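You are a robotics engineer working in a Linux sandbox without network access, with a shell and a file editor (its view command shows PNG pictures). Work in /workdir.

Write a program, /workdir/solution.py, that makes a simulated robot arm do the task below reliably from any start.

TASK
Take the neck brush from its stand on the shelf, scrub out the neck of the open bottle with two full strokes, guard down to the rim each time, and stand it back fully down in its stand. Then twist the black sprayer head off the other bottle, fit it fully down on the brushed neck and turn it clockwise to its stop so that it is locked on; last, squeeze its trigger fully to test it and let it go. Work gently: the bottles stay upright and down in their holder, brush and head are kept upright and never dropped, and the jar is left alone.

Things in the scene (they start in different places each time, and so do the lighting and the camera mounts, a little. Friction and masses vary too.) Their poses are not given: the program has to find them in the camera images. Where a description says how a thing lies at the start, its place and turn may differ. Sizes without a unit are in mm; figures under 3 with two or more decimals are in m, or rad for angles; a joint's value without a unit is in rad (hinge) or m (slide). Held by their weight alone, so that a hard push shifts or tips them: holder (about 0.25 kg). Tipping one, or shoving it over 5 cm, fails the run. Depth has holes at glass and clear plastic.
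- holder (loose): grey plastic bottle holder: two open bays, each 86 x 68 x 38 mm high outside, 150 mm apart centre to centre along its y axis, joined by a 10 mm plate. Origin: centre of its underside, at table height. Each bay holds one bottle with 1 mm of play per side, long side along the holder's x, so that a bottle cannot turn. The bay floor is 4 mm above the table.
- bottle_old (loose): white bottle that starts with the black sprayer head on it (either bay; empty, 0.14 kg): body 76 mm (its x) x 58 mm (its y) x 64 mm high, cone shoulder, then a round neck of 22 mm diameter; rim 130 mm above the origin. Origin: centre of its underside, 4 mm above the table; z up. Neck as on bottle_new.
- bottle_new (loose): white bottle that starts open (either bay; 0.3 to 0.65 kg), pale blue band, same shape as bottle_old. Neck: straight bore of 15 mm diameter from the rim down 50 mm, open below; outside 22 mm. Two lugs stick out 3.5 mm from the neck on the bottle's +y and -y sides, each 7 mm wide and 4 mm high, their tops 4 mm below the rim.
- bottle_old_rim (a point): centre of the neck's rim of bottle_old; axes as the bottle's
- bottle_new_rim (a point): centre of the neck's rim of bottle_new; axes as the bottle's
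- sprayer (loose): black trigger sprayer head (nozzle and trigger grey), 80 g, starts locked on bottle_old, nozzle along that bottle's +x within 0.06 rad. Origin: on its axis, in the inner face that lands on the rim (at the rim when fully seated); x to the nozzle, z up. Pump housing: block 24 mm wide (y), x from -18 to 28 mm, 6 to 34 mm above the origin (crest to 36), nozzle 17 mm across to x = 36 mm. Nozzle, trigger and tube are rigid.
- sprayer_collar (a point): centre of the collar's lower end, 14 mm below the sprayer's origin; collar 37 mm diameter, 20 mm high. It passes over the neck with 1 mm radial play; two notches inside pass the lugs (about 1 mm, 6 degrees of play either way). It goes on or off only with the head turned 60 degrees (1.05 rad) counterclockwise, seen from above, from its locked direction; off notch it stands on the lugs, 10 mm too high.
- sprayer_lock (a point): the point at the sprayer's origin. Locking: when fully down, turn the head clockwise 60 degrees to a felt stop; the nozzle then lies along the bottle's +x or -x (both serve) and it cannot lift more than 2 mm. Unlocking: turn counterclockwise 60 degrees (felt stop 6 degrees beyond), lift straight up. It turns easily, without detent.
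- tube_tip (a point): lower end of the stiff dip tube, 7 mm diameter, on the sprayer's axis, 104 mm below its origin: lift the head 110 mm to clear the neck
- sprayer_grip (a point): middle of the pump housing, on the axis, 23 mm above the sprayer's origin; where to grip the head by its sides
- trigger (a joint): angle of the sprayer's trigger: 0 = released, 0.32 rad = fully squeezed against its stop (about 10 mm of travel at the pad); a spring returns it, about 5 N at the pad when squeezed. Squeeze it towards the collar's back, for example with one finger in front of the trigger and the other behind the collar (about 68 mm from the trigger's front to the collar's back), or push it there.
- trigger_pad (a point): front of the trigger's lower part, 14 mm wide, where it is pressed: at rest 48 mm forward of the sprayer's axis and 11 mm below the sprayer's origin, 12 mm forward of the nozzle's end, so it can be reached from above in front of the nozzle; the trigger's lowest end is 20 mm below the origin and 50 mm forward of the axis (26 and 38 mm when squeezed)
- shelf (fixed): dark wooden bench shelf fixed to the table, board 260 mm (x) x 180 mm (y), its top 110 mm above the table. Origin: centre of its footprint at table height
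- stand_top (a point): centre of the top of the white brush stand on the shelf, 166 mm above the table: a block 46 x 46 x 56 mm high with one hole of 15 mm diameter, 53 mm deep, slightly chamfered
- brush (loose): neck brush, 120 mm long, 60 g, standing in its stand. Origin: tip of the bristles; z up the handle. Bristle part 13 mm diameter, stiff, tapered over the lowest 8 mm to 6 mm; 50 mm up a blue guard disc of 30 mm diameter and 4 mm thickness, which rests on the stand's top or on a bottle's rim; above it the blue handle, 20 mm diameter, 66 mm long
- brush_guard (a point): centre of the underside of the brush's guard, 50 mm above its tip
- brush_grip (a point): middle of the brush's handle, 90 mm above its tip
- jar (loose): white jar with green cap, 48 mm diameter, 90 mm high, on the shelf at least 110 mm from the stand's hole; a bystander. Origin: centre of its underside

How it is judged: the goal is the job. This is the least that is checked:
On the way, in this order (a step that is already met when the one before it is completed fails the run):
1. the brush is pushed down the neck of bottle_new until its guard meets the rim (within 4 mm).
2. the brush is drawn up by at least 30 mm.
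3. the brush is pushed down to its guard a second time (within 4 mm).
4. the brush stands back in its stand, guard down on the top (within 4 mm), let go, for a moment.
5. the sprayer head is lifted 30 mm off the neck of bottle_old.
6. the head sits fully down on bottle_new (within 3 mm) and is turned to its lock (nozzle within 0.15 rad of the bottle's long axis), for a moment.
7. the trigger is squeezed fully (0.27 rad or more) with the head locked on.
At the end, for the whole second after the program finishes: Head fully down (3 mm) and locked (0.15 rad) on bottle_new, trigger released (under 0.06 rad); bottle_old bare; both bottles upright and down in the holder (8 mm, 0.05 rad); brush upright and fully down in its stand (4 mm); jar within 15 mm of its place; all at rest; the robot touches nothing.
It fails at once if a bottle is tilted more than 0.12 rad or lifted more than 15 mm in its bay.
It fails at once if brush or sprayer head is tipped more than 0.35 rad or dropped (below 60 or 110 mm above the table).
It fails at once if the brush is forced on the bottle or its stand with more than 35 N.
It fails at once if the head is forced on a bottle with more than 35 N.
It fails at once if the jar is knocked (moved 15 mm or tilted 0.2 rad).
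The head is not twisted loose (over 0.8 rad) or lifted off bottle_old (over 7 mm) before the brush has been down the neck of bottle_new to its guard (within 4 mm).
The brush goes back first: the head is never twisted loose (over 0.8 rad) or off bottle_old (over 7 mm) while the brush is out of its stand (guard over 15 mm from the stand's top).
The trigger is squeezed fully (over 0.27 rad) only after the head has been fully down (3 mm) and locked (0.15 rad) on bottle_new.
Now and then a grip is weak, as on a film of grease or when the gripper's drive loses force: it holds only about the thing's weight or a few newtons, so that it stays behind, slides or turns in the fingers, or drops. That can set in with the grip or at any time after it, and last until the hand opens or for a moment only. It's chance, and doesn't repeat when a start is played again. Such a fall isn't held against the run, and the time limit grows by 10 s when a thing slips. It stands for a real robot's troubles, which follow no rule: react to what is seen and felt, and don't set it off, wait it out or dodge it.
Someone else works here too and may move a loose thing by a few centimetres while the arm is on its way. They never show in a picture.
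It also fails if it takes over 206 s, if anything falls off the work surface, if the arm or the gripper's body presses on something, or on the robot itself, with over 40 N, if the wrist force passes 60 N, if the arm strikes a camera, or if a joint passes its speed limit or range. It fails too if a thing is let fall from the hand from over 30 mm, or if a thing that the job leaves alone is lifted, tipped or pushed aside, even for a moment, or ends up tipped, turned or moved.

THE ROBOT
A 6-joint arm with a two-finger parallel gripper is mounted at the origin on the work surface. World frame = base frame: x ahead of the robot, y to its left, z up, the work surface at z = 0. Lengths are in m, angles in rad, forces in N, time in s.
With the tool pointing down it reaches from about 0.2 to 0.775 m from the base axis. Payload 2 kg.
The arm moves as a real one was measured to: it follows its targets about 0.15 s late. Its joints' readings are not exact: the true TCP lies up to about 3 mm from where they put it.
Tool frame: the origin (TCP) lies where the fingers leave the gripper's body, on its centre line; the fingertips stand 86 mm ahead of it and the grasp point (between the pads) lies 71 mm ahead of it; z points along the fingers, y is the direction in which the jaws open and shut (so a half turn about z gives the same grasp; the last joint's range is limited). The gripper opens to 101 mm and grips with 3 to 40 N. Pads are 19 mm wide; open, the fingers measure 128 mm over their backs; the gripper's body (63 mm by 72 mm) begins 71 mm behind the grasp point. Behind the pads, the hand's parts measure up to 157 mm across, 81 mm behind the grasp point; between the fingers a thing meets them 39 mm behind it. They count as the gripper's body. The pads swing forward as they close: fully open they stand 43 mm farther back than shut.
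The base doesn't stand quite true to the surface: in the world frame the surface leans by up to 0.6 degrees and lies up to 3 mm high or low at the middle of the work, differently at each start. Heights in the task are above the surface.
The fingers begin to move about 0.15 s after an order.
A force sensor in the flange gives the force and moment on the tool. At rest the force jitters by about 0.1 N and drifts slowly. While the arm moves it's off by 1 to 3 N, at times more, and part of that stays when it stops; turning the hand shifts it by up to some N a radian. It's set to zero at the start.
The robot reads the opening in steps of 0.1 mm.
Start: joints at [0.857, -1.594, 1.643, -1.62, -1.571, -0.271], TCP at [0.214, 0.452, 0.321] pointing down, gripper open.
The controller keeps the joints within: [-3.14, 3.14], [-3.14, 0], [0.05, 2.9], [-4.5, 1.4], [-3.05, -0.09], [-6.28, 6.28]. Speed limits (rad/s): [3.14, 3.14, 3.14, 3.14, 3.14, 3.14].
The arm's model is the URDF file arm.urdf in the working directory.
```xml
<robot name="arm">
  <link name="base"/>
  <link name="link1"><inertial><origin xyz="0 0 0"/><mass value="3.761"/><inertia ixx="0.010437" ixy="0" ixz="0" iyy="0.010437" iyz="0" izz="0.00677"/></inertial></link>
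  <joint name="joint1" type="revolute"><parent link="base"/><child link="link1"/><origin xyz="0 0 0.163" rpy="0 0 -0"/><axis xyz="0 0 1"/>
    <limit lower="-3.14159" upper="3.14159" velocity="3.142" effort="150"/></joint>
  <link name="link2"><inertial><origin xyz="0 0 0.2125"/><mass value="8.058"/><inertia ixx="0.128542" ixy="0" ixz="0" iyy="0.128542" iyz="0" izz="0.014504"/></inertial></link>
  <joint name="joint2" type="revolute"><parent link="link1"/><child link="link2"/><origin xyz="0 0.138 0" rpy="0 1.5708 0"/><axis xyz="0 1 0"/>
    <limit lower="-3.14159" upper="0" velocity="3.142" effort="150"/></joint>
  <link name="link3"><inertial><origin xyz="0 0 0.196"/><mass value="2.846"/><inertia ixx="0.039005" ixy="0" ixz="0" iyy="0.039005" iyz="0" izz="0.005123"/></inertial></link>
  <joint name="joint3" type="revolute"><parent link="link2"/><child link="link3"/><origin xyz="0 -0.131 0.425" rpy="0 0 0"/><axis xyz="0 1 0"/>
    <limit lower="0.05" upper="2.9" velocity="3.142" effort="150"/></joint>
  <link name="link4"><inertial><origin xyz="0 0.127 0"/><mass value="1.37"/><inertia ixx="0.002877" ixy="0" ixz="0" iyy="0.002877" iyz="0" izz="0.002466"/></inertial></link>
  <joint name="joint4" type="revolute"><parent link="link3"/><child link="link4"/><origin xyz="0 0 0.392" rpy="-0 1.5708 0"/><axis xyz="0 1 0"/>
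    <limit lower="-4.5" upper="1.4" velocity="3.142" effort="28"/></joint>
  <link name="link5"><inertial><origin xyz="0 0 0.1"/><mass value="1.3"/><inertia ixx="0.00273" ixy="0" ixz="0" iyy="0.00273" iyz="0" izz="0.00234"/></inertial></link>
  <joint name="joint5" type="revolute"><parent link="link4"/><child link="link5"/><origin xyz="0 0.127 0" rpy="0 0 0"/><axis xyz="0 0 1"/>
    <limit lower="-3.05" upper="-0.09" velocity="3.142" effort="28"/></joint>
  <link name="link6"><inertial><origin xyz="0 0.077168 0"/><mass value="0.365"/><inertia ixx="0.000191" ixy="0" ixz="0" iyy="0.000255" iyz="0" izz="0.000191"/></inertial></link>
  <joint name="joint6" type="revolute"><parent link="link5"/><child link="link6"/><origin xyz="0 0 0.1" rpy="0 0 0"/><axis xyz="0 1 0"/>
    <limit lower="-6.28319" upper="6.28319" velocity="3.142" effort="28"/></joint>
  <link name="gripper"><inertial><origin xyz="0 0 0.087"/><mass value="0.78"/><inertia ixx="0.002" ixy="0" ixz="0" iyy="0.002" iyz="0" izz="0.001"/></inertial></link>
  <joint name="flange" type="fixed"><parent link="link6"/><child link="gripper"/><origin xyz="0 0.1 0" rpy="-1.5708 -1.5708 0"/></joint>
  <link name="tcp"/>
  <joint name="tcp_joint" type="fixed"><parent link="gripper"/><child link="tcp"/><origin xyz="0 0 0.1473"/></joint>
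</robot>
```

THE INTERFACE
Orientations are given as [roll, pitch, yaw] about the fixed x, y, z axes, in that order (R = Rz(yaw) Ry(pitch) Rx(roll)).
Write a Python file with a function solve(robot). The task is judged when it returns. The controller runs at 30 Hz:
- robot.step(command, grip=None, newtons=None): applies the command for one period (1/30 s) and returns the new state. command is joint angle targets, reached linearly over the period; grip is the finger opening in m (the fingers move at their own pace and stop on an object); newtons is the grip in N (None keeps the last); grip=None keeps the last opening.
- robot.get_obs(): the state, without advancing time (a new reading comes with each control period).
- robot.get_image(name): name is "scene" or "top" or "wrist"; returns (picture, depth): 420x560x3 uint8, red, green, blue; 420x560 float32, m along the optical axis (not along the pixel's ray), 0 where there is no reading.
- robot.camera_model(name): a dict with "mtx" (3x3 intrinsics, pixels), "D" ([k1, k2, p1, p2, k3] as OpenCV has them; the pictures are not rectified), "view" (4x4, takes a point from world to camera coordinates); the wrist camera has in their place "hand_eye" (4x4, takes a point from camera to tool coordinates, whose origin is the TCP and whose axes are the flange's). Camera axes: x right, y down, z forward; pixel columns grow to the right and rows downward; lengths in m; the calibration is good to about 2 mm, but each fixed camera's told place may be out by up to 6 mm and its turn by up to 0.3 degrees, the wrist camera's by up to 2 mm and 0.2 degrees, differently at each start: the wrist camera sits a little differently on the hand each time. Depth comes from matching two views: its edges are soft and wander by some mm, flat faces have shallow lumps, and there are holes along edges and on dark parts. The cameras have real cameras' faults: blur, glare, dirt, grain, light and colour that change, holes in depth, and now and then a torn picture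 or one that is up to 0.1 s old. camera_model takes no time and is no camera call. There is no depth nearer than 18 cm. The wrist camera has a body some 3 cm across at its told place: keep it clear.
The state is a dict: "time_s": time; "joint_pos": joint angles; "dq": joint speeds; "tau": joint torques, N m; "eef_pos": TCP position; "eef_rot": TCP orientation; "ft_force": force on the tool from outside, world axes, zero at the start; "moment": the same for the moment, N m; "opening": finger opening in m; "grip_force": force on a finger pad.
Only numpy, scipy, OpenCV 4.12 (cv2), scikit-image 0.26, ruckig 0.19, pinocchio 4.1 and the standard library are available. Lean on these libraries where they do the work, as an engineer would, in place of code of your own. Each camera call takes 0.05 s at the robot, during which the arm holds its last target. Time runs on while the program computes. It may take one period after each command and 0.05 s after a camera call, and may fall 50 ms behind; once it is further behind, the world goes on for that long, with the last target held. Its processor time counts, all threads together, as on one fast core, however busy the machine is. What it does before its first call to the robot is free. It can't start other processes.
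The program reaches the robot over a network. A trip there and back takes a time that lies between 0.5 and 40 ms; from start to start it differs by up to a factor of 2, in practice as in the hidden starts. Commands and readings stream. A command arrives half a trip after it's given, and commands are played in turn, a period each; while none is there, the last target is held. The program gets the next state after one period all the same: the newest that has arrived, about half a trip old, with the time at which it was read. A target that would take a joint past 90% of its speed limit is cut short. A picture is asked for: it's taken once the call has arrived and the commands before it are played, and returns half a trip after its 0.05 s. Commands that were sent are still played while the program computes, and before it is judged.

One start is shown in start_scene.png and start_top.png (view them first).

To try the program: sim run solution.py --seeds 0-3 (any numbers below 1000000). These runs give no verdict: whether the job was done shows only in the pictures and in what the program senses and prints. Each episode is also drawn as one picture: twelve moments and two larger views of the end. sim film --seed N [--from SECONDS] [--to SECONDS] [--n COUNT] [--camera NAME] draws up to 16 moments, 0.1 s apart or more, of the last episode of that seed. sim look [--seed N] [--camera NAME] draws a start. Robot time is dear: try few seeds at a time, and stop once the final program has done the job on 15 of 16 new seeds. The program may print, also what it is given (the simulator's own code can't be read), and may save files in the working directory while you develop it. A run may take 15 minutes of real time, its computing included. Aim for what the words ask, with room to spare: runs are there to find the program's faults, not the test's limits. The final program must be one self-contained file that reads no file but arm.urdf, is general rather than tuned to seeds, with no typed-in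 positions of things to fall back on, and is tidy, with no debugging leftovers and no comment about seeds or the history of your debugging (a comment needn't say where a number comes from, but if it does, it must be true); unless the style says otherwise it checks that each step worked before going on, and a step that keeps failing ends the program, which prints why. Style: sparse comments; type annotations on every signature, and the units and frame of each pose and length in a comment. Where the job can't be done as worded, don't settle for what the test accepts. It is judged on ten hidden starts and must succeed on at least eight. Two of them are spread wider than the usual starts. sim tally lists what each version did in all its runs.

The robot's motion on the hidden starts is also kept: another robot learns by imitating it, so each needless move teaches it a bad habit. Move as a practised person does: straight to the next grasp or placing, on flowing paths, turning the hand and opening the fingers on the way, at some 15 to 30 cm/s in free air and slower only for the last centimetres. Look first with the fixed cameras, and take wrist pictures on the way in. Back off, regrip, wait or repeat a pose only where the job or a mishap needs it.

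View /workdir/start_scene.png

View /workdir/start_top.png

```bash
cd /workdir; ls -la; sim --help; sim run --help; sim look --help; sim film --help; nproc; python3 -V; cat arm.urdf | head -50
```

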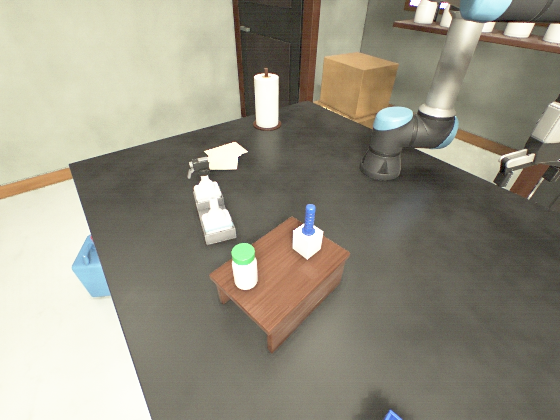

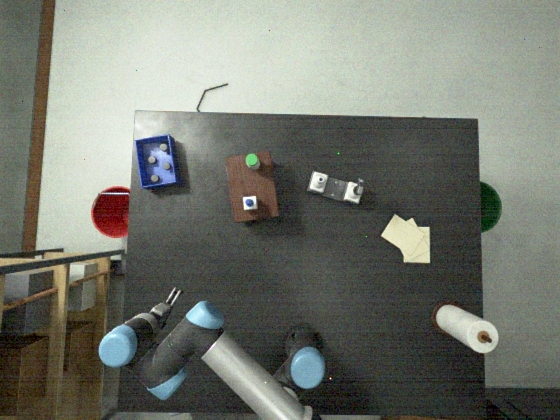

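```text
total 772
drwxr-xr-x  3 agent agent   4096 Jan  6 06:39 .
drwxr-xr-x 23 root  root    4096 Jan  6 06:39 ..
-rw-r--r--  1 agent agent   2854 Jan  1  1970 arm.urdf
drwxr-xr-x  2 agent agent   4096 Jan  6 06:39 pics
-rw-r--r--  1 agent agent 345010 Jan  1  1970 start_scene.png
-rw-r--r--  1 agent agent 423138 Jan  1  1970 start_top.png
usage: sim [-h] {run,look,film,tally} ...

positional arguments:
  {run,look,film,tally}

options:
  -h, --help            show this help message and exit
usage: sim run [-h] [--seeds SEEDS] [--film] program

positional arguments:
  program

options:
  -h, --help     show this help message and exit
  --seeds SEEDS
  --film
usage: sim look [-h] [--seed SEED] [--camera CAMERA]

options:
  -h, --help       show this help message and exit
  --seed SEED
  --camera CAMERA
usage: sim film [-h] [--seed SEED] [--from START] [--to STOP] [--n N]
                [--camera CAMERA]

options:
  -h, --help       show this help message and exit
  --seed SEED
  --from START
  --to STOP
  --n N
  --camera CAMERA
4
Python 3.13.15
<robot name="arm">
  <link name="base"/>
  <link name="link1"><inertial><origin xyz="0 0 0"/><mass value="3.761"/><inertia ixx="0.010437" ixy="0" ixz="0" iyy="0.010437" iyz="0" izz="0.00677"/></inertial></link>
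  <joint name="joint1" type="revolute"><parent link="base"/><child link="link1"/><origin xyz="0 0 0.163" rpy="0 0 -0"/><axis xyz="0 0 1"/>
    <limit lower="-3.14159" upper="3.14159" velocity="3.142" effort="150"/></joint>
  <link name="link2"><inertial><origin xyz="0 0 0.2125"/><mass value="8.058"/><inertia ixx="0.128542" ixy="0" ixz="0" iyy="0.128542" iyz="0" izz="0.014504"/></inertial></link>
  <joint name="joint2" type="revolute"><parent link="link1"/><child link="link2"/><origin xyz="0 0.138 0" rpy="0 1.5708 0"/><axis xyz="0 1 0"/>
    <limit lower="-3.14159" upper="0" velocity="3.142" effort="150"/></joint>
  <link name="link3"><inertial><origin xyz="0 0 0.196"/><mass value="2.846"/><inertia ixx="0.039005" ixy="0" ixz="0" iyy="0.039005" iyz="0" izz="0.005123"/></inertial></link>
  <joint name="joint3" type="revolute"><parent link="link2"/><child link="link3"/><origin xyz="0 -0.131 0.425" rpy="0 0 0"/><axis xyz="0 1 0"/>
    <limit lower="0.05" upper="2.9" velocity="3.142" effort="150"/></joint>
  <link name="link4"><inertial><origin xyz="0 0.127 0"/><mass value="1.37"/><inertia ixx="0.002877" ixy="0" ixz="0" iyy="0.002877" iyz="0" izz="0.002466"/></inertial></link>
  <joint name="joint4" type="revolute"><parent link="link3"/><child link="link4"/><origin xyz="0 0 0.392" rpy="-0 1.5708 0"/><axis xyz="0 1 0"/>
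    <limit lower="-4.5" upper="1.4" velocity="3.142" effort="28"/></joint>
  <link name="link5"><inertial><origin xyz="0 0 0.1"/><mass value="1.3"/><inertia ixx="0.00273" ixy="0" ixz="0" iyy="0.00273" iyz="0" izz="0.00234"/></inertial></link>
  <joint name="joint5" type="revolute"><parent link="link4"/><child link="link5"/><origin xyz="0 0.127 0" rpy="0 0 0"/><axis xyz="0 0 1"/>
    <limit lower="-3.05" upper="-0.09" velocity="3.142" effort="28"/></joint>
  <link name="link6"><inertial><origin xyz="0 0.077168 0"/><mass value="0.365"/><inertia ixx="0.000191" ixy="0" ixz="0" iyy="0.000255" iyz="0" izz="0.000191"/></inertial></link>
  <joint name="joint6" type="revolute"><parent link="link5"/><child link="link6"/><origin xyz="0 0 0.1" rpy="0 0 0"/><axis xyz="0 1 0"/>
    <limit lower="-6.28319" upper="6.28319" velocity="3.142" effort="28"/></joint>
  <link name="gripper"><inertial><origin xyz="0 0 0.087"/><mass value="0.78"/><inertia ixx="0.002" ixy="0" ixz="0" iyy="0.002" iyz="0" izz="0.001"/></inertial></link>
  <joint name="flange" type="fixed"><parent link="link6"/><child link="gripper"/><origin xyz="0 0.1 0" rpy="-1.5708 -1.5708 0"/></joint>
  <link name="tcp"/>
  <joint name="tcp_joint" type="fixed"><parent link="gripper"/><child link="tcp"/><origin xyz="0 0 0.1473"/></joint>
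</robot>
```

```bash
cd /workdir; ls pics; for s in 1 2 3; do sim look --seed $s; done; sim look --seed 1 --camera wrist; sim tally; ls pics; python3 -c "import matplotlib" ; pip list 2>/dev/null
```

```text
picture: /workdir/pics/look_1.png
picture: /workdir/pics/look_2.png
picture: /workdir/pics/look_3.png
picture: /workdir/pics/look_4.png
no runs yet
look_1.png
look_2.png
look_3.png
look_4.png
Traceback (most recent call last):
  File "<string>", line 1, in <module>
    import matplotlib
ModuleNotFoundError: No module named 'matplotlib'
```

View /workdir/pics/look_1.png

View /workdir/pics/look_2.png

View /workdir/pics/look_3.png

View /workdir/pics/look_4.png

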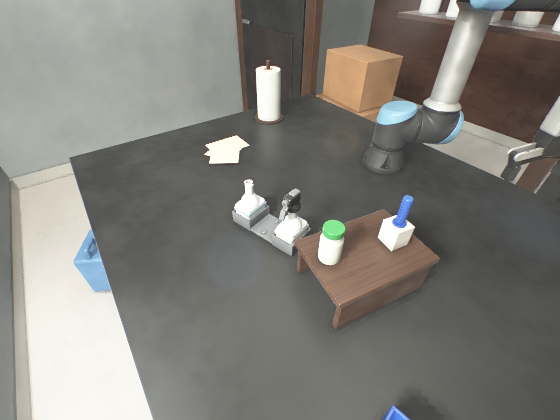

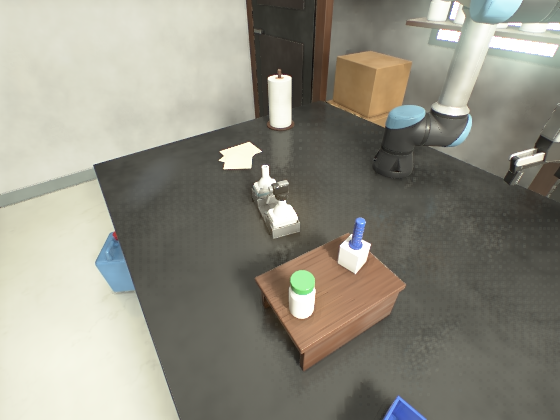

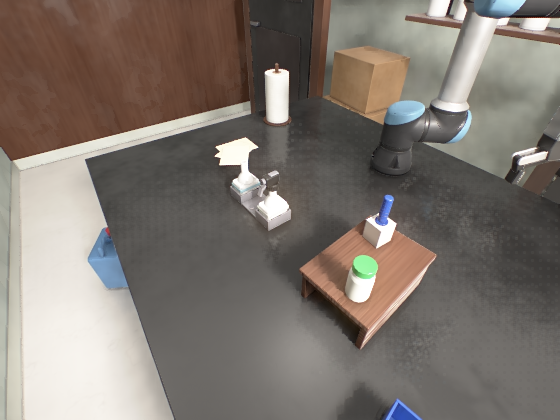

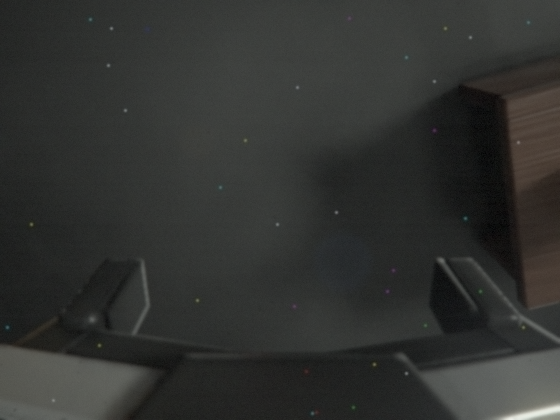

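```bash
cd /workdir; mkdir -p data; cat > dump.py <<'E'
import numpy as np, pickle, time, os
def solve(robot):
    d={'obs':robot.get_obs()}
    for n in ['scene','top','wrist']:
        d[n+'_m']=robot.camera_model(n)
        d[n]=[robot.get_image(n) for _ in range(2)]
    d['obs2']=robot.get_obs()
    k=len([f for f in os.listdir('/workdir/data') if f.startswith('s')])
    pickle.dump(d,open(f'/workdir/data/s{time.time():.3f}.pkl','wb'))
    if k==0:
        np.set_printoptions(precision=4,suppress=True)
        for n in ['scene','top','wrist']: print(n,d[n+'_m'])
        print(d['obs'],d['obs2'])
E
sim run dump.py --seeds 0-0; ls data; sim run dump.py --seeds 1-7; ls data
```

```text
seed 0: ran (1.72 s)
  peaks (forces smoothed over 0.04 s; joint_speed as a share of its limit): {'wrist_N': 0.03, 'joint_speed': 0.0}
  printed:
    scene {'mtx': array([[286.9611,   0.    , 279.5   ],
           [  0.    , 286.9611, 209.5   ],
           [  0.    ,   0.    ,   1.    ]]), 'D': array([-0.0058,  0.0002,  0.    ,  0.    ,  0.    ]), 'view': array([[-0.8327,  0.5537,  0.0115,  0.4162],
           [ 0.364 ,  0.563 , -0.742 , -0.166 ],
           [-0.4173, -0.6136, -0.6703,  1.1266],
           [ 0.    ,  0.    ,  0.    ,  1.    ]])}
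    top {'mtx': array([[308.1458,   0.    , 287.4158],
           [  0.    , 308.1458, 203.2758],
           [  0.    ,   0.    ,   1.    ]]), 'D': array([0., 0., 0., 0., 0.]), 'view': array([[-0.0074, -1.    , -0.0034,  0.0918],
           [-0.9973,  0.0076, -0.0732,  0.5913],
           [ 0.0733,  0.0029, -0.9973,  1.2386],
           [ 0.    ,  0.    ,  0.    ,  1.    ]])}
    wrist {'mtx': array([[426.4633,   0.    , 285.3567],
           [  0.    , 426.4633, 199.4433],
           [  0.    ,   0.    ,   1.    ]]), 'D': array([0., 0., 0., 0., 0.]), 'hand_eye': array([[-0.0002, -0.9329, -0.3601,  0.0803],
           [ 1.    , -0.0007,  0.0013, -0.0022],
           [-0.0014, -0.3601,  0.9329, -0.0888],
           [ 0.    ,  0.    ,  0.    ,  1.    ]])}
    {'time_s': 0.0, 'joint_pos': array([ 0.8567, -1.5939,  1.6434, -1.6203, -1.5708, -0.2714]), 'dq': array([ 0.0003, -0.0002, -0.0009,  0.0005, -0.0012,  0.0002]), 'tau': array([  0.0256, -21.4652, -22.4966,  -2.4577,  -0.0257,   0.0228]), 'eef_pos': array([0.2142, 0.4518, 0.3212]), 'eef_rot': array([-3.1416,  0.    ,  1.128 ]), 'ft_force': array([0., 0., 0.]), 'moment': array([-0.0001, -0.0012,  0.0007]), 'grip_force': 0.0, 'opening': 0.100724} {'time_s': 0.4083, 'joint_pos': array([ 0.8567, -1.5939,  1.6434, -1.6203, -1.5708, -0.2713]), 'dq': array([-0.0002,  0.0003, -0.0001,  0.0002,  0.0002, -0.0003]), 'tau': array([ -0.0471, -21.6582, -22.518 ,  -2.3949,   0.0219,   0.0291]), 'eef_pos': array([0.2142, 0.4518, 0.3212]), 'eef_rot': array([ 3.1416, -0.    ,  1.128 ]), 'ft_force': array([-0.3553, -0.2033,  0.0672]), 'moment': array([ 0.0054, -0.0026,  0.0068]), 'grip_force': 0.0, 'opening': 0.100724}
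1 run
s1799217592.922.pkl
seed 1: ran (1.7 s)
  peaks (forces smoothed over 0.04 s; joint_speed as a share of its limit): {'wrist_N': 0.03, 'joint_speed': 0.0}
seed 2: ran (1.69 s)
  peaks (forces smoothed over 0.04 s; joint_speed as a share of its limit): {'wrist_N': 0.02, 'joint_speed': 0.0}
seed 3: ran (1.72 s)
  peaks (forces smoothed over 0.04 s; joint_speed as a share of its limit): {'wrist_N': 0.03, 'joint_speed': 0.0}
seed 4: ran (1.71 s)
  peaks (forces smoothed over 0.04 s; joint_speed as a share of its limit): {'wrist_N': 0.03, 'joint_speed': 0.0}
seed 5: ran (1.72 s)
  peaks (forces smoothed over 0.04 s; joint_speed as a share of its limit): {'wrist_N': 0.03, 'joint_speed': 0.0}
seed 6: ran (1.74 s)
  peaks (forces smoothed over 0.04 s; joint_speed as a share of its limit): {'wrist_N': 0.02, 'joint_speed': 0.0}
seed 7: ran (1.72 s)
  peaks (forces smoothed over 0.04 s; joint_speed as a share of its limit): {'wrist_N': 0.02, 'joint_speed': 0.0}
7 run
s1799217592.922.pkl
s1799217597.529.pkl
s1799217597.714.pkl
s1799217597.927.pkl
s1799217599.021.pkl
s1799217602.503.pkl
s1799217602.842.pkl
s1799217602.926.pkl
```

```bash
cd /workdir; cat > v1.py <<'E'
import numpy as np, pickle, glob, cv2
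np.set_printoptions(precision=4,suppress=True)
def cloud(img,dep,m):
    h,w=dep.shape
    u,v=np.meshgrid(np.arange(w),np.arange(h))
    p=cv2.undistortPoints(np.stack([u,v],-1).reshape(-1,1,2).astype(np.float32),m['mtx'],m['D']).reshape(h,w,2)
    P=np.dstack([p*dep[...,None],dep]); T=np.linalg.inv(m['view'])
    return P@T[:3,:3].T+T[:3,3]
rows=[]
for f in sorted(glob.glob('data/s*.pkl')):
    d=pickle.load(open(f,'rb')); r=[]
    print(np.linalg.inv(d['top_m']['view'])[:3,3],np.linalg.inv(d['scene_m']['view'])[:3,3],d['wrist_m']['mtx'][0],d['wrist_m']['D'],d['wrist_m']['hand_eye'][:3,3],d['top_m']['mtx'][0,0],d['scene_m']['mtx'][0,0])
    for n in ['top','scene']:
        img,dep=d[n][0]; P=cloud(img,dep,d[n+'_m']); ok=dep>0
        P=P[ok];c=img[ok]; o=np.argsort(P[:,2]);P=P[o];c=c[o]
        H=np.zeros((200,300,3),np.uint8);C=H.copy()
        i=((0.85-P[:,0])/0.003).astype(int);j=((0.45-P[:,1])/0.003).astype(int)
        k=(i>=0)&(i<200)&(j>=0)&(j<300)&(P[:,2]<0.3)
        C[i[k],j[k]]=c[k][:,::-1]
        H[i[k],j[k]]=cv2.applyColorMap(np.clip((P[k,2]+0.01)/0.26*255,0,255).astype(np.uint8)[:,None],cv2.COLORMAP_JET)[:,0]
        r+=[C,H]
    rows.append(np.hstack(r))
cv2.imwrite('v.png',np.vstack(rows))
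d=pickle.load(open(sorted(glob.glob('data/s*.pkl'))[0],'rb'))
r=[]
for n,(x,y) in [('top',(215,130)),('scene',(170,140))]:
    img,dep=d[n][0];P=cloud(img,dep,d[n+'_m'])
    H=cv2.applyColorMap(np.clip((P[...,2]+0.01)/0.26*255,0,255).astype(np.uint8),cv2.COLORMAP_JET);H[dep==0]=0
    r.append(np.hstack([cv2.resize(a[y:y+140,x:x+180],None,fx=4,fy=4,interpolation=cv2.INTER_NEAREST) for a in (img[...,::-1],H)]))
cv2.imwrite('v2.png',np.vstack(r))
E
python3 v1.py
```

View /workdir/v.png

View /workdir/v2.png

```text
[0.4996 0.0837 1.2789] [0.8771 0.5543 0.6271] [426.4633   0.     285.3567] [0. 0. 0. 0. 0.] [ 0.0803 -0.0022 -0.0888] 308.14583333333337 286.9611111111111
[0.4934 0.0978 1.3004] [0.8895 0.5468 0.6111] [426.4633   0.     285.3567] [0. 0. 0. 0. 0.] [ 0.0803 -0.0021 -0.0888] 308.14583333333337 286.9611111111111
[0.491  0.1093 1.302 ] [0.8953 0.5597 0.6109] [426.4633   0.     285.3567] [0. 0. 0. 0. 0.] [ 0.0803 -0.0021 -0.0888] 308.14583333333337 286.9611111111111
[0.4927 0.1021 1.2979] [0.8846 0.5367 0.5807] [426.4633   0.     285.3567] [0. 0. 0. 0. 0.] [ 0.0803 -0.0021 -0.0888] 308.14583333333337 286.9611111111111
[0.4906 0.0906 1.3042] [0.8967 0.5747 0.6089] [426.4633   0.     285.3567] [0. 0. 0. 0. 0.] [ 0.0803 -0.0021 -0.0888] 308.14583333333337 286.9611111111111
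[0.4921 0.1022 1.2876] [0.8835 0.5404 0.6107] [426.4633   0.     285.3567] [0. 0. 0. 0. 0.] [ 0.0803 -0.0021 -0.0888] 308.14583333333337 286.9611111111111
[0.5282 0.085  1.2935] [0.8831 0.5509 0.6155] [426.4633   0.     285.3567] [0. 0. 0. 0. 0.] [ 0.0803 -0.0021 -0.0888] 308.14583333333337 286.9611111111111
[0.4727 0.0816 1.2822] [0.8685 0.5359 0.5893] [426.4633   0.     285.3567] [0. 0. 0. 0. 0.] [ 0.0803 -0.0021 -0.0888] 308.14583333333337 286.9611111111111
```

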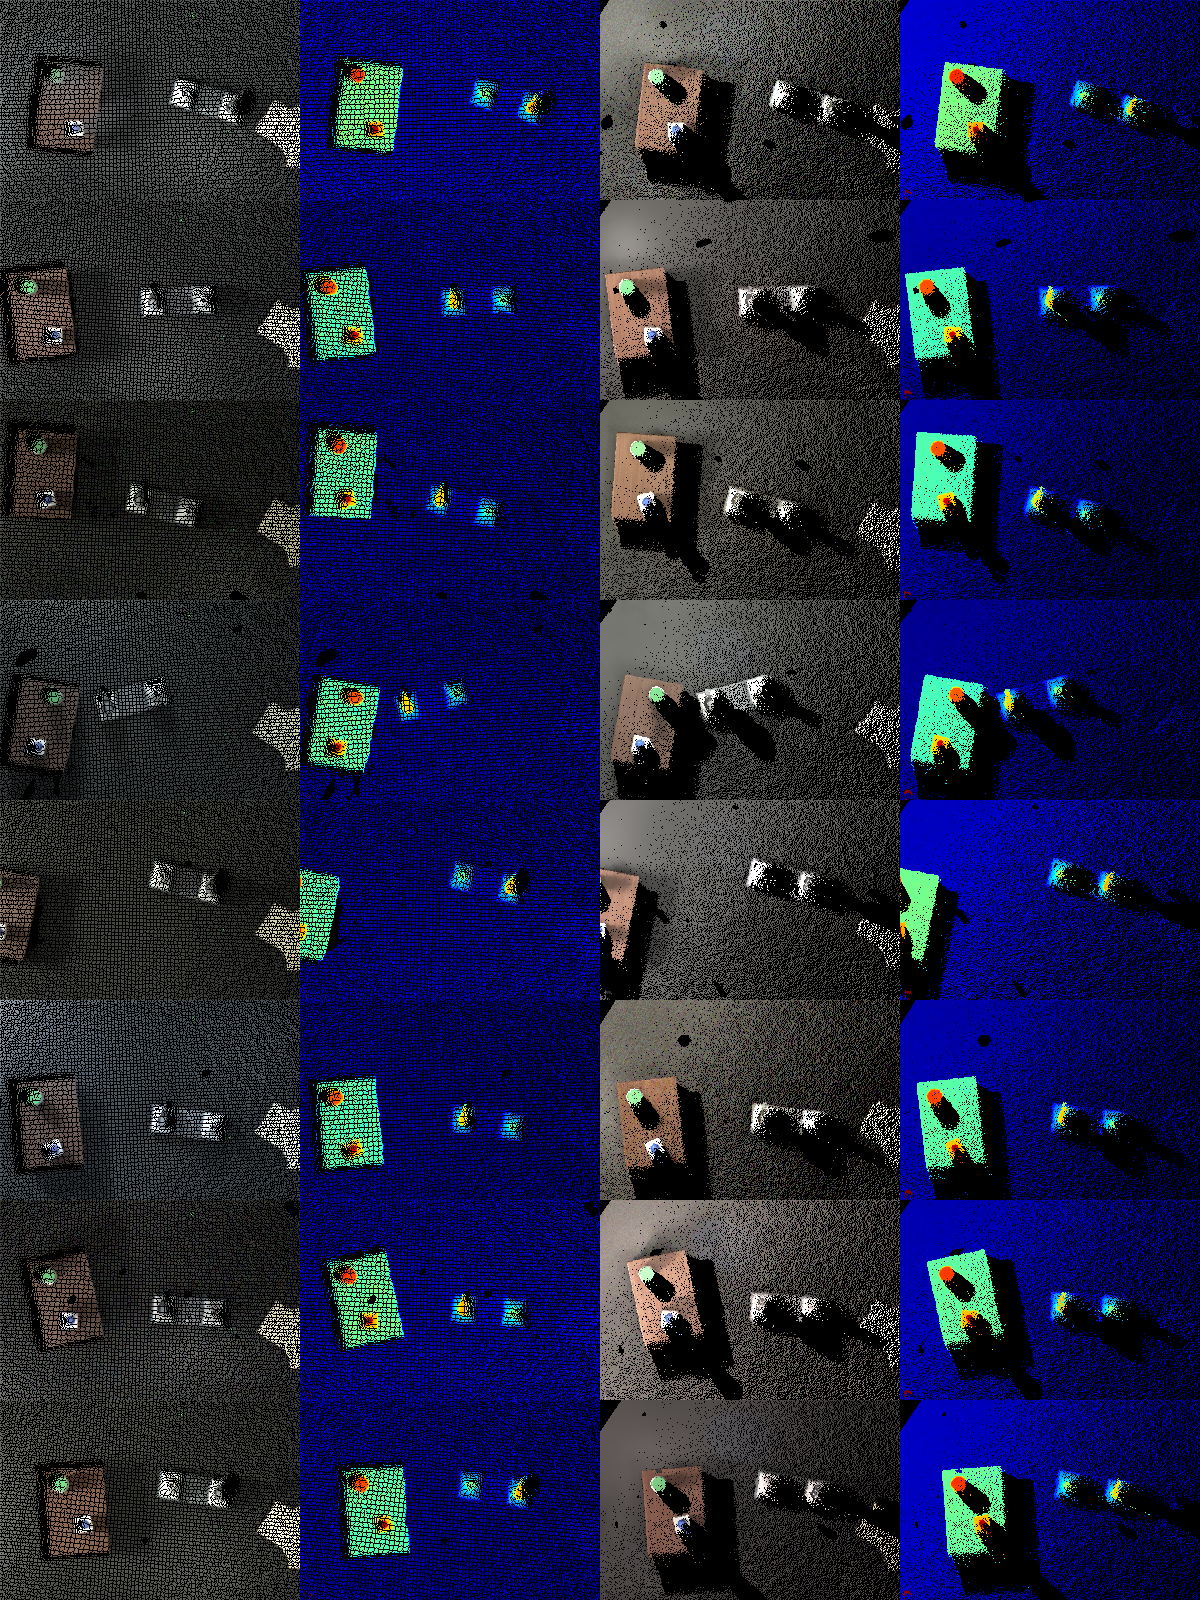

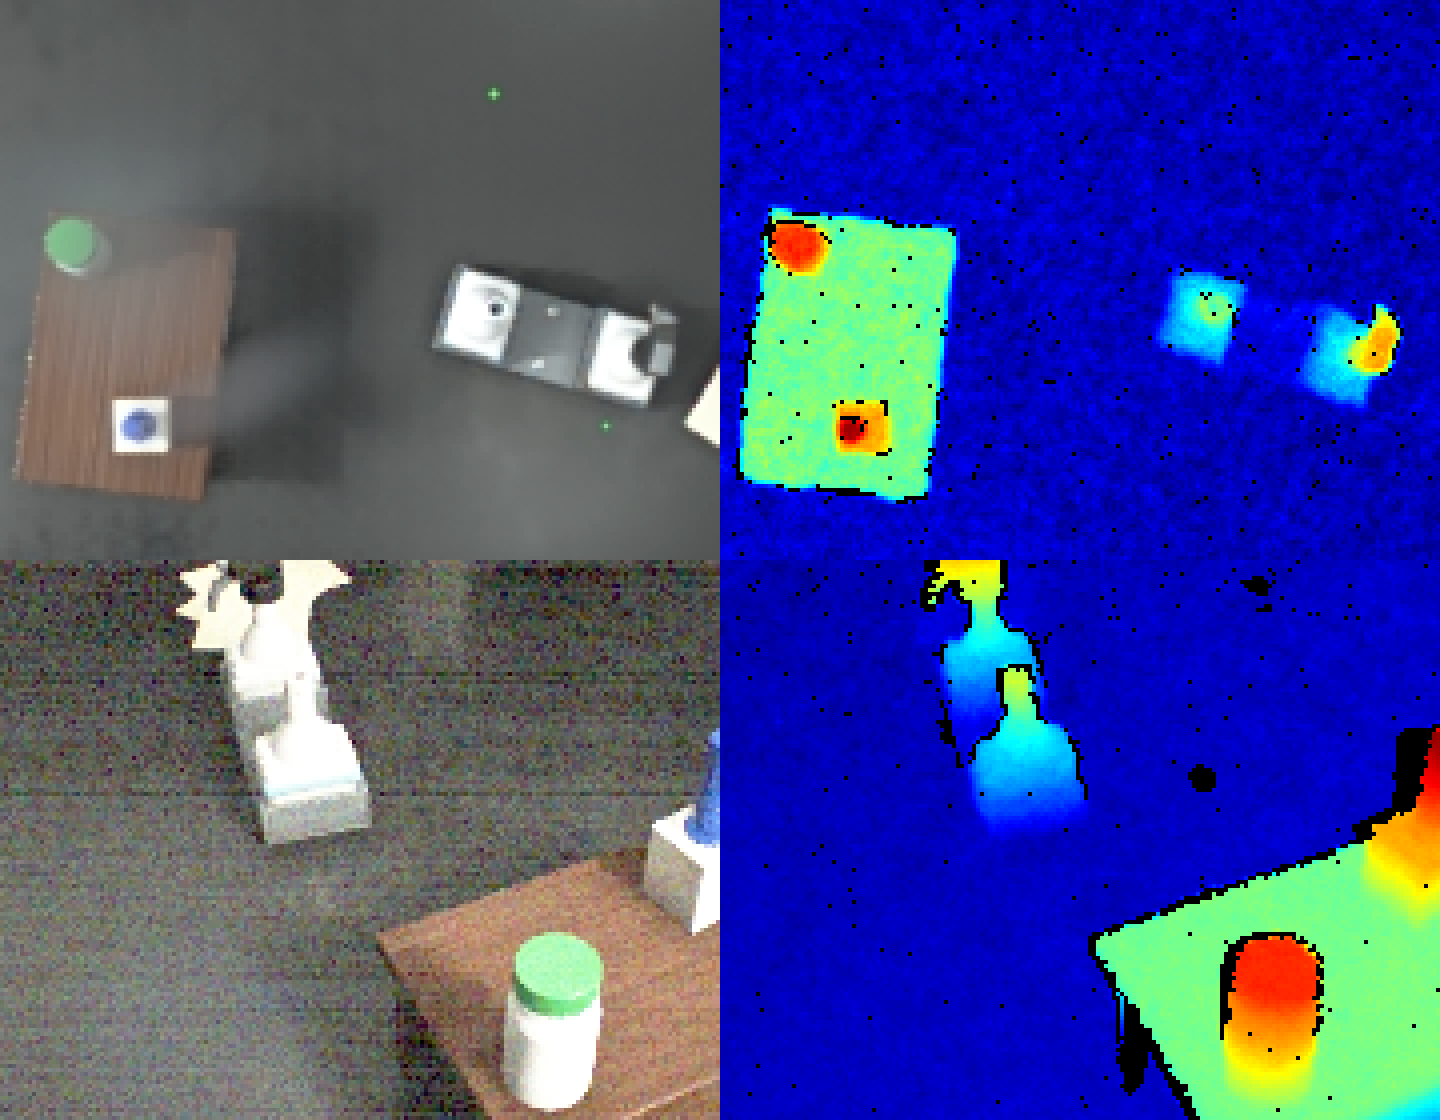

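```bash
cd /workdir; cat > v3.py <<'E'
import numpy as np, pickle, glob, cv2
from v1 import cloud
for f in sorted(glob.glob('data/s*.pkl')):
    d=pickle.load(open(f,'rb'))
    for n in ['top','scene']:
        img,dep=d[n][0]; P=cloud(img,dep,d[n+'_m']); ok=dep>0
        r=np.hypot(P[...,0],P[...,1])
        k=ok&(P[...,0]>0.2)&(P[...,0]<0.8)&(abs(P[...,1])<0.55)
        Q=P[k];c=img[k].astype(int)
        t=abs(Q[:,2])<0.04
        for s in (0.02,0.01,0.006):
            A=np.c_[Q[:,:2]-[.5,0],np.ones(len(Q))]; co=np.linalg.lstsq(A[t],Q[t,2],rcond=None)[0]; h=Q[:,2]-A@co; t=abs(h)<s
        br=(c[:,0]>c[:,2]+12)&(abs(h-.11)<.02)
        bl=(c[:,2]>c[:,0]+35)&(c[:,2]>c[:,1]+25)&(h>.15)&(h<.26)
        gr=(c[:,1]>c[:,0]+25)&(c[:,1]>c[:,2]+25)&(h>.18)&(h<.22)
        print(n,co,h[t].std().round(4),'shelf',np.median(h[br]).round(4),'blue',bl.sum(),np.median(Q[bl],0),h[bl].max().round(3),np.median(c[bl],0),'jar',np.median(Q[gr],0))
E
python3 v3.py | tail -16
```

```text
top [-0.0012  0.0057  0.0061] 0.0032 shelf 0.1096 blue 35 [0.4637 0.2213 0.229 ] 0.237 [122. 143. 204.] jar [0.6261 0.279  0.2044]
scene [-0.0044  0.0091  0.0072] 0.002 shelf 0.1093 blue 229 [0.4641 0.2255 0.2064] 0.237 [105. 142. 225.] jar [0.6229 0.282  0.2069]
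top [ 0.0093 -0.0013 -0.0018] 0.0032 shelf 0.1099 blue 38 [0.4463 0.2834 0.2214] 0.236 [ 96.5 120.5 173.5] jar [0.589  0.3614 0.1989]
scene [ 0.0105  0.0003 -0.0044] 0.002 shelf 0.1099 blue 255 [0.45   0.2956 0.1968] 0.238 [ 95. 124. 216.] jar [0.5926 0.372  0.196 ]
top [ 0.0047  0.0069 -0.0027] 0.0032 shelf 0.1099 blue 31 [0.5507 0.3034 0.2246] 0.236 [ 50.  69. 106.] jar [0.7106 0.331  0.1996]
scene [ 0.0017  0.0115 -0.0075] 0.002 shelf 0.1099 blue 294 [0.55   0.3133 0.1987] 0.238 [110.  139.5 222. ] jar [0.706  0.3377 0.1963]
top [-0.0099  0.0036 -0.0019] 0.0032 shelf 0.1104 blue 60 [0.4131 0.3324 0.2044] 0.24 [ 78.  103.5 152.5] jar [0.5585 0.2866 0.1975]
scene [-0.008   0.0017 -0.0052] 0.0019 shelf 0.1099 blue 325 [0.4224 0.3316 0.195 ] 0.238 [100. 144. 230.] jar [0.5692 0.2833 0.194 ]
top [-0.0081 -0.0031  0.0008] 0.0032 shelf 0.1099 blue 21 [0.4563 0.4586 0.2272] 0.237 [ 99. 122. 170.] jar [0.6029 0.4673 0.1946]
scene [-0.0086 -0.0011  0.0084] 0.002 shelf 0.1094 blue 385 [0.4652 0.4603 0.2101] 0.237 [109. 146. 233.] jar [0.6077 0.4744 0.2057]
top [-0.0011  0.0081 -0.0045] 0.0032 shelf 0.1096 blue 68 [0.4042 0.2823 0.1912] 0.241 [100.  121.5 194. ] jar [0.5571 0.3439 0.196 ]
scene [-0.0035  0.0059 -0.0015] 0.0019 shelf 0.11 blue 278 [0.4103 0.288  0.2006] 0.237 [ 97.5 136.5 225. ] jar [0.5643 0.348  0.2   ]
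top [-0.0071 -0.0035  0.005 ] 0.0032 shelf 0.1097 blue 47 [0.4891 0.2363 0.2137] 0.246 [ 87. 103. 160.] jar [0.6205 0.3032 0.2018]
scene [-0.0059  0.0012  0.0024] 0.002 shelf 0.11 blue 213 [0.5001 0.2464 0.1972] 0.238 [107. 125. 199.] jar [0.6314 0.3135 0.202 ]
top [ 0.0077  0.0064 -0.0011] 0.0032 shelf 0.1097 blue 40 [0.4775 0.1931 0.2154] 0.238 [100.  125.5 187.5] jar [0.5961 0.2661 0.1985]
scene [0.0009 0.0087 0.0024] 0.0018 shelf 0.1092 blue 250 [0.4836 0.2074 0.2054] 0.236 [ 72.  94. 170.] jar [0.6014 0.2781 0.2037]
```

```bash
cd /workdir; cat > rec.py <<'E'
import numpy as np, pickle, time, traceback
class Rec:
    def __init__(s,r): s.r=r; s.steps=[]; s.imgs=[]; s.tag=''; s.last=None
    def step(s,c,grip=None,newtons=None):
        o=s.r.step(c,grip,newtons); s.steps.append((np.array(c),grip,newtons,o,s.tag)); return o
    def get_obs(s): return s.r.get_obs()
    def camera_model(s,n): return s.r.camera_model(n)
    def get_image(s,n):
        a=s.r.get_obs(); im=s.r.get_image(n); s.imgs.append(dict(cam=n,img=im[0],dep=im[1],o0=a,o1=s.r.get_obs(),tag=s.tag,k=len(s.steps))); return im
    def save(s,name):
        m={n:s.r.camera_model(n) for n in ('top','scene','wrist')}
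        key='%04d'%(int(abs(m['top']['view'][0,3])*1e7)%10000)
        f=f'/workdir/data/{name}_{key}.pkl'
        pickle.dump(dict(steps=s.steps,imgs=s.imgs,m=m),open(f,'wb')); print('saved',f)
E
cat > ex1.py <<'E'
import sys; sys.path.insert(0,'/workdir')
import numpy as np, cv2, pinocchio as pin
from rec import Rec
M=pin.buildModelFromUrdf('/workdir/arm.urdf');D=M.createData();F=M.getFrameId('tcp')
def ik(q,p,yaw):
    T=pin.SE3(pin.rpy.rpyToMatrix(np.pi,0,yaw),np.array(p))
    for _ in range(4):
        J=pin.computeFrameJacobian(M,D,q,F); pin.framesForwardKinematics(M,D,q)
        q=q+np.linalg.solve(J,pin.log6(D.oMf[F].actInv(T)).vector)
    return q
def cloud(img,dep,m):
    h,w=dep.shape
    u,v=np.meshgrid(np.arange(w),np.arange(h))
    p=cv2.undistortPoints(np.stack([u,v],-1).reshape(-1,1,2).astype(np.float32),m['mtx'],m['D']).reshape(h,w,2)
    P=np.dstack([p*dep[...,None],dep]); T=np.linalg.inv(m['view'])
    return P@T[:3,:3].T+T[:3,3]
def coarse(img,dep,m):
    P=cloud(img,dep,m);k=(dep>0)&(P[...,0]>0.25)&(P[...,0]<0.8)&(abs(P[...,1])<0.55)
    Q=P[k];c=img[k].astype(int);t=abs(Q[:,2])<0.04
    for s in (0.02,0.01,0.006):
        A=np.c_[Q[:,:2]-[.5,0],np.ones(len(Q))]; co=np.linalg.lstsq(A[t],Q[t,2],rcond=None)[0]; h=Q[:,2]-A@co; t=abs(h)<s
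    bl=(c[:,2]>c[:,0]+35)&(c[:,2]>c[:,1]+25)&(h>.15)&(h<.26)
    br=np.median(Q[bl],0)
    H=np.zeros(dep.shape);H[k]=h
    n,l,st,_=cv2.connectedComponentsWithStats((H>.045).astype(np.uint8))
    B=[(H[l==i].max(),np.median(P[(l==i)&(H<.09)],0)) for i in range(1,n) if 150<st[i,4]<600 and H[l==i].max()<.2]
    B.sort(key=lambda b:b[0]); return br,B[0][1],B[-1][1]
def solve(robot):
    r=Rec(robot); o=r.get_obs(); S=dict(q=np.array(o['joint_pos']),x=np.r_[o['eef_pos'],o['eef_rot'][2]])
    def go(x,v=.25,**k):
        x=np.array(x,float);x0=S['x'];n=int(max(np.linalg.norm((x-x0)[:3])/v*1.5,abs(x-x0)[3]/1.2,.3)*30)
        for i in range(1,n+1):
            s=i/n;s=s*s*(3-2*s);y=x0+(x-x0)*s;S['q']=ik(S['q'],y[:3],y[3]);r.step(S['q'],**k)
        S['x']=x
    def wait(t,**k):
        for _ in range(int(t*30)): r.step(S['q'],**k)
    def shot(tag,t=.5):
        wait(t);r.tag=tag;r.get_image('wrist')
    br,new,old=coarse(*r.get_image('top'),r.camera_model('top')); r.get_image('scene'); print(br,new,old)
    d=old-new;a=np.arctan2(d[1],d[0])+np.pi/2;a=(a+np.pi/2)%np.pi-np.pi/2;Y=a+np.pi
    for g in (.1,.08,.068,.058,.04,.024,.02,0):
        wait(.2,grip=g,newtons=20);shot(f'open{g}')
    go([br[0],br[1],.40,2.2],grip=.05);shot('brush_hi')
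    go([br[0],br[1],.34,2.2]);shot('brush_lo')
    go([br[0],br[1],.40,2.2])
    go([new[0],new[1],.36,Y]);shot('new_hi')
    go([new[0],new[1],.31,Y]);shot('new_mid')
    go([new[0],new[1],.25,Y]);shot('new_lo')
    go([new[0],new[1],.31,Y])
    go([old[0],old[1],.34,Y]);shot('old_hi')
    go([old[0],old[1],.28,Y]);shot('old_lo')
    go([old[0],old[1],.30,Y-np.pi/2]);shot('old_side')
    r.get_image('scene');r.get_image('top')
    c,s=np.cos(Y-np.pi/2),np.sin(Y-np.pi/2)
    go([old[0]+.1*c,old[1]+.1*s,.26,Y-np.pi/2]);shot('old_side2')
    r.save('ex1')
E
sim run ex1.py --seeds 0-1
```

```text
seed 0: ran (21.84 s, 0.12 s of it while the program computed)
  peaks (forces smoothed over 0.04 s; joint_speed as a share of its limit): {'wrist_N': 1.51, 'joint_speed': 0.56}
  printed:
    [0.46652497 0.22176709 0.21899837] [ 0.5640272  -0.09604807  0.07066838] [ 0.51659948 -0.23089219  0.06953309]
    saved /workdir/data/ex1_7510.pkl
seed 1: ran (21.31 s, 0.13 s of it while the program computed)
  peaks (forces smoothed over 0.04 s; joint_speed as a share of its limit): {'wrist_N': 1.51, 'joint_speed': 0.56}
  printed:
    [0.41242503 0.33230683 0.20271129] [ 0.55508774 -0.00698639  0.06242005] [0.51453166 0.11764303 0.06177972]
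    saved /workdir/data/ex1_1757.pkl
seed 0 drawn, picture: /workdir/pics/film_10_0.png
seed 1 drawn, picture: /workdir/pics/film_10_1.png
2 run
```

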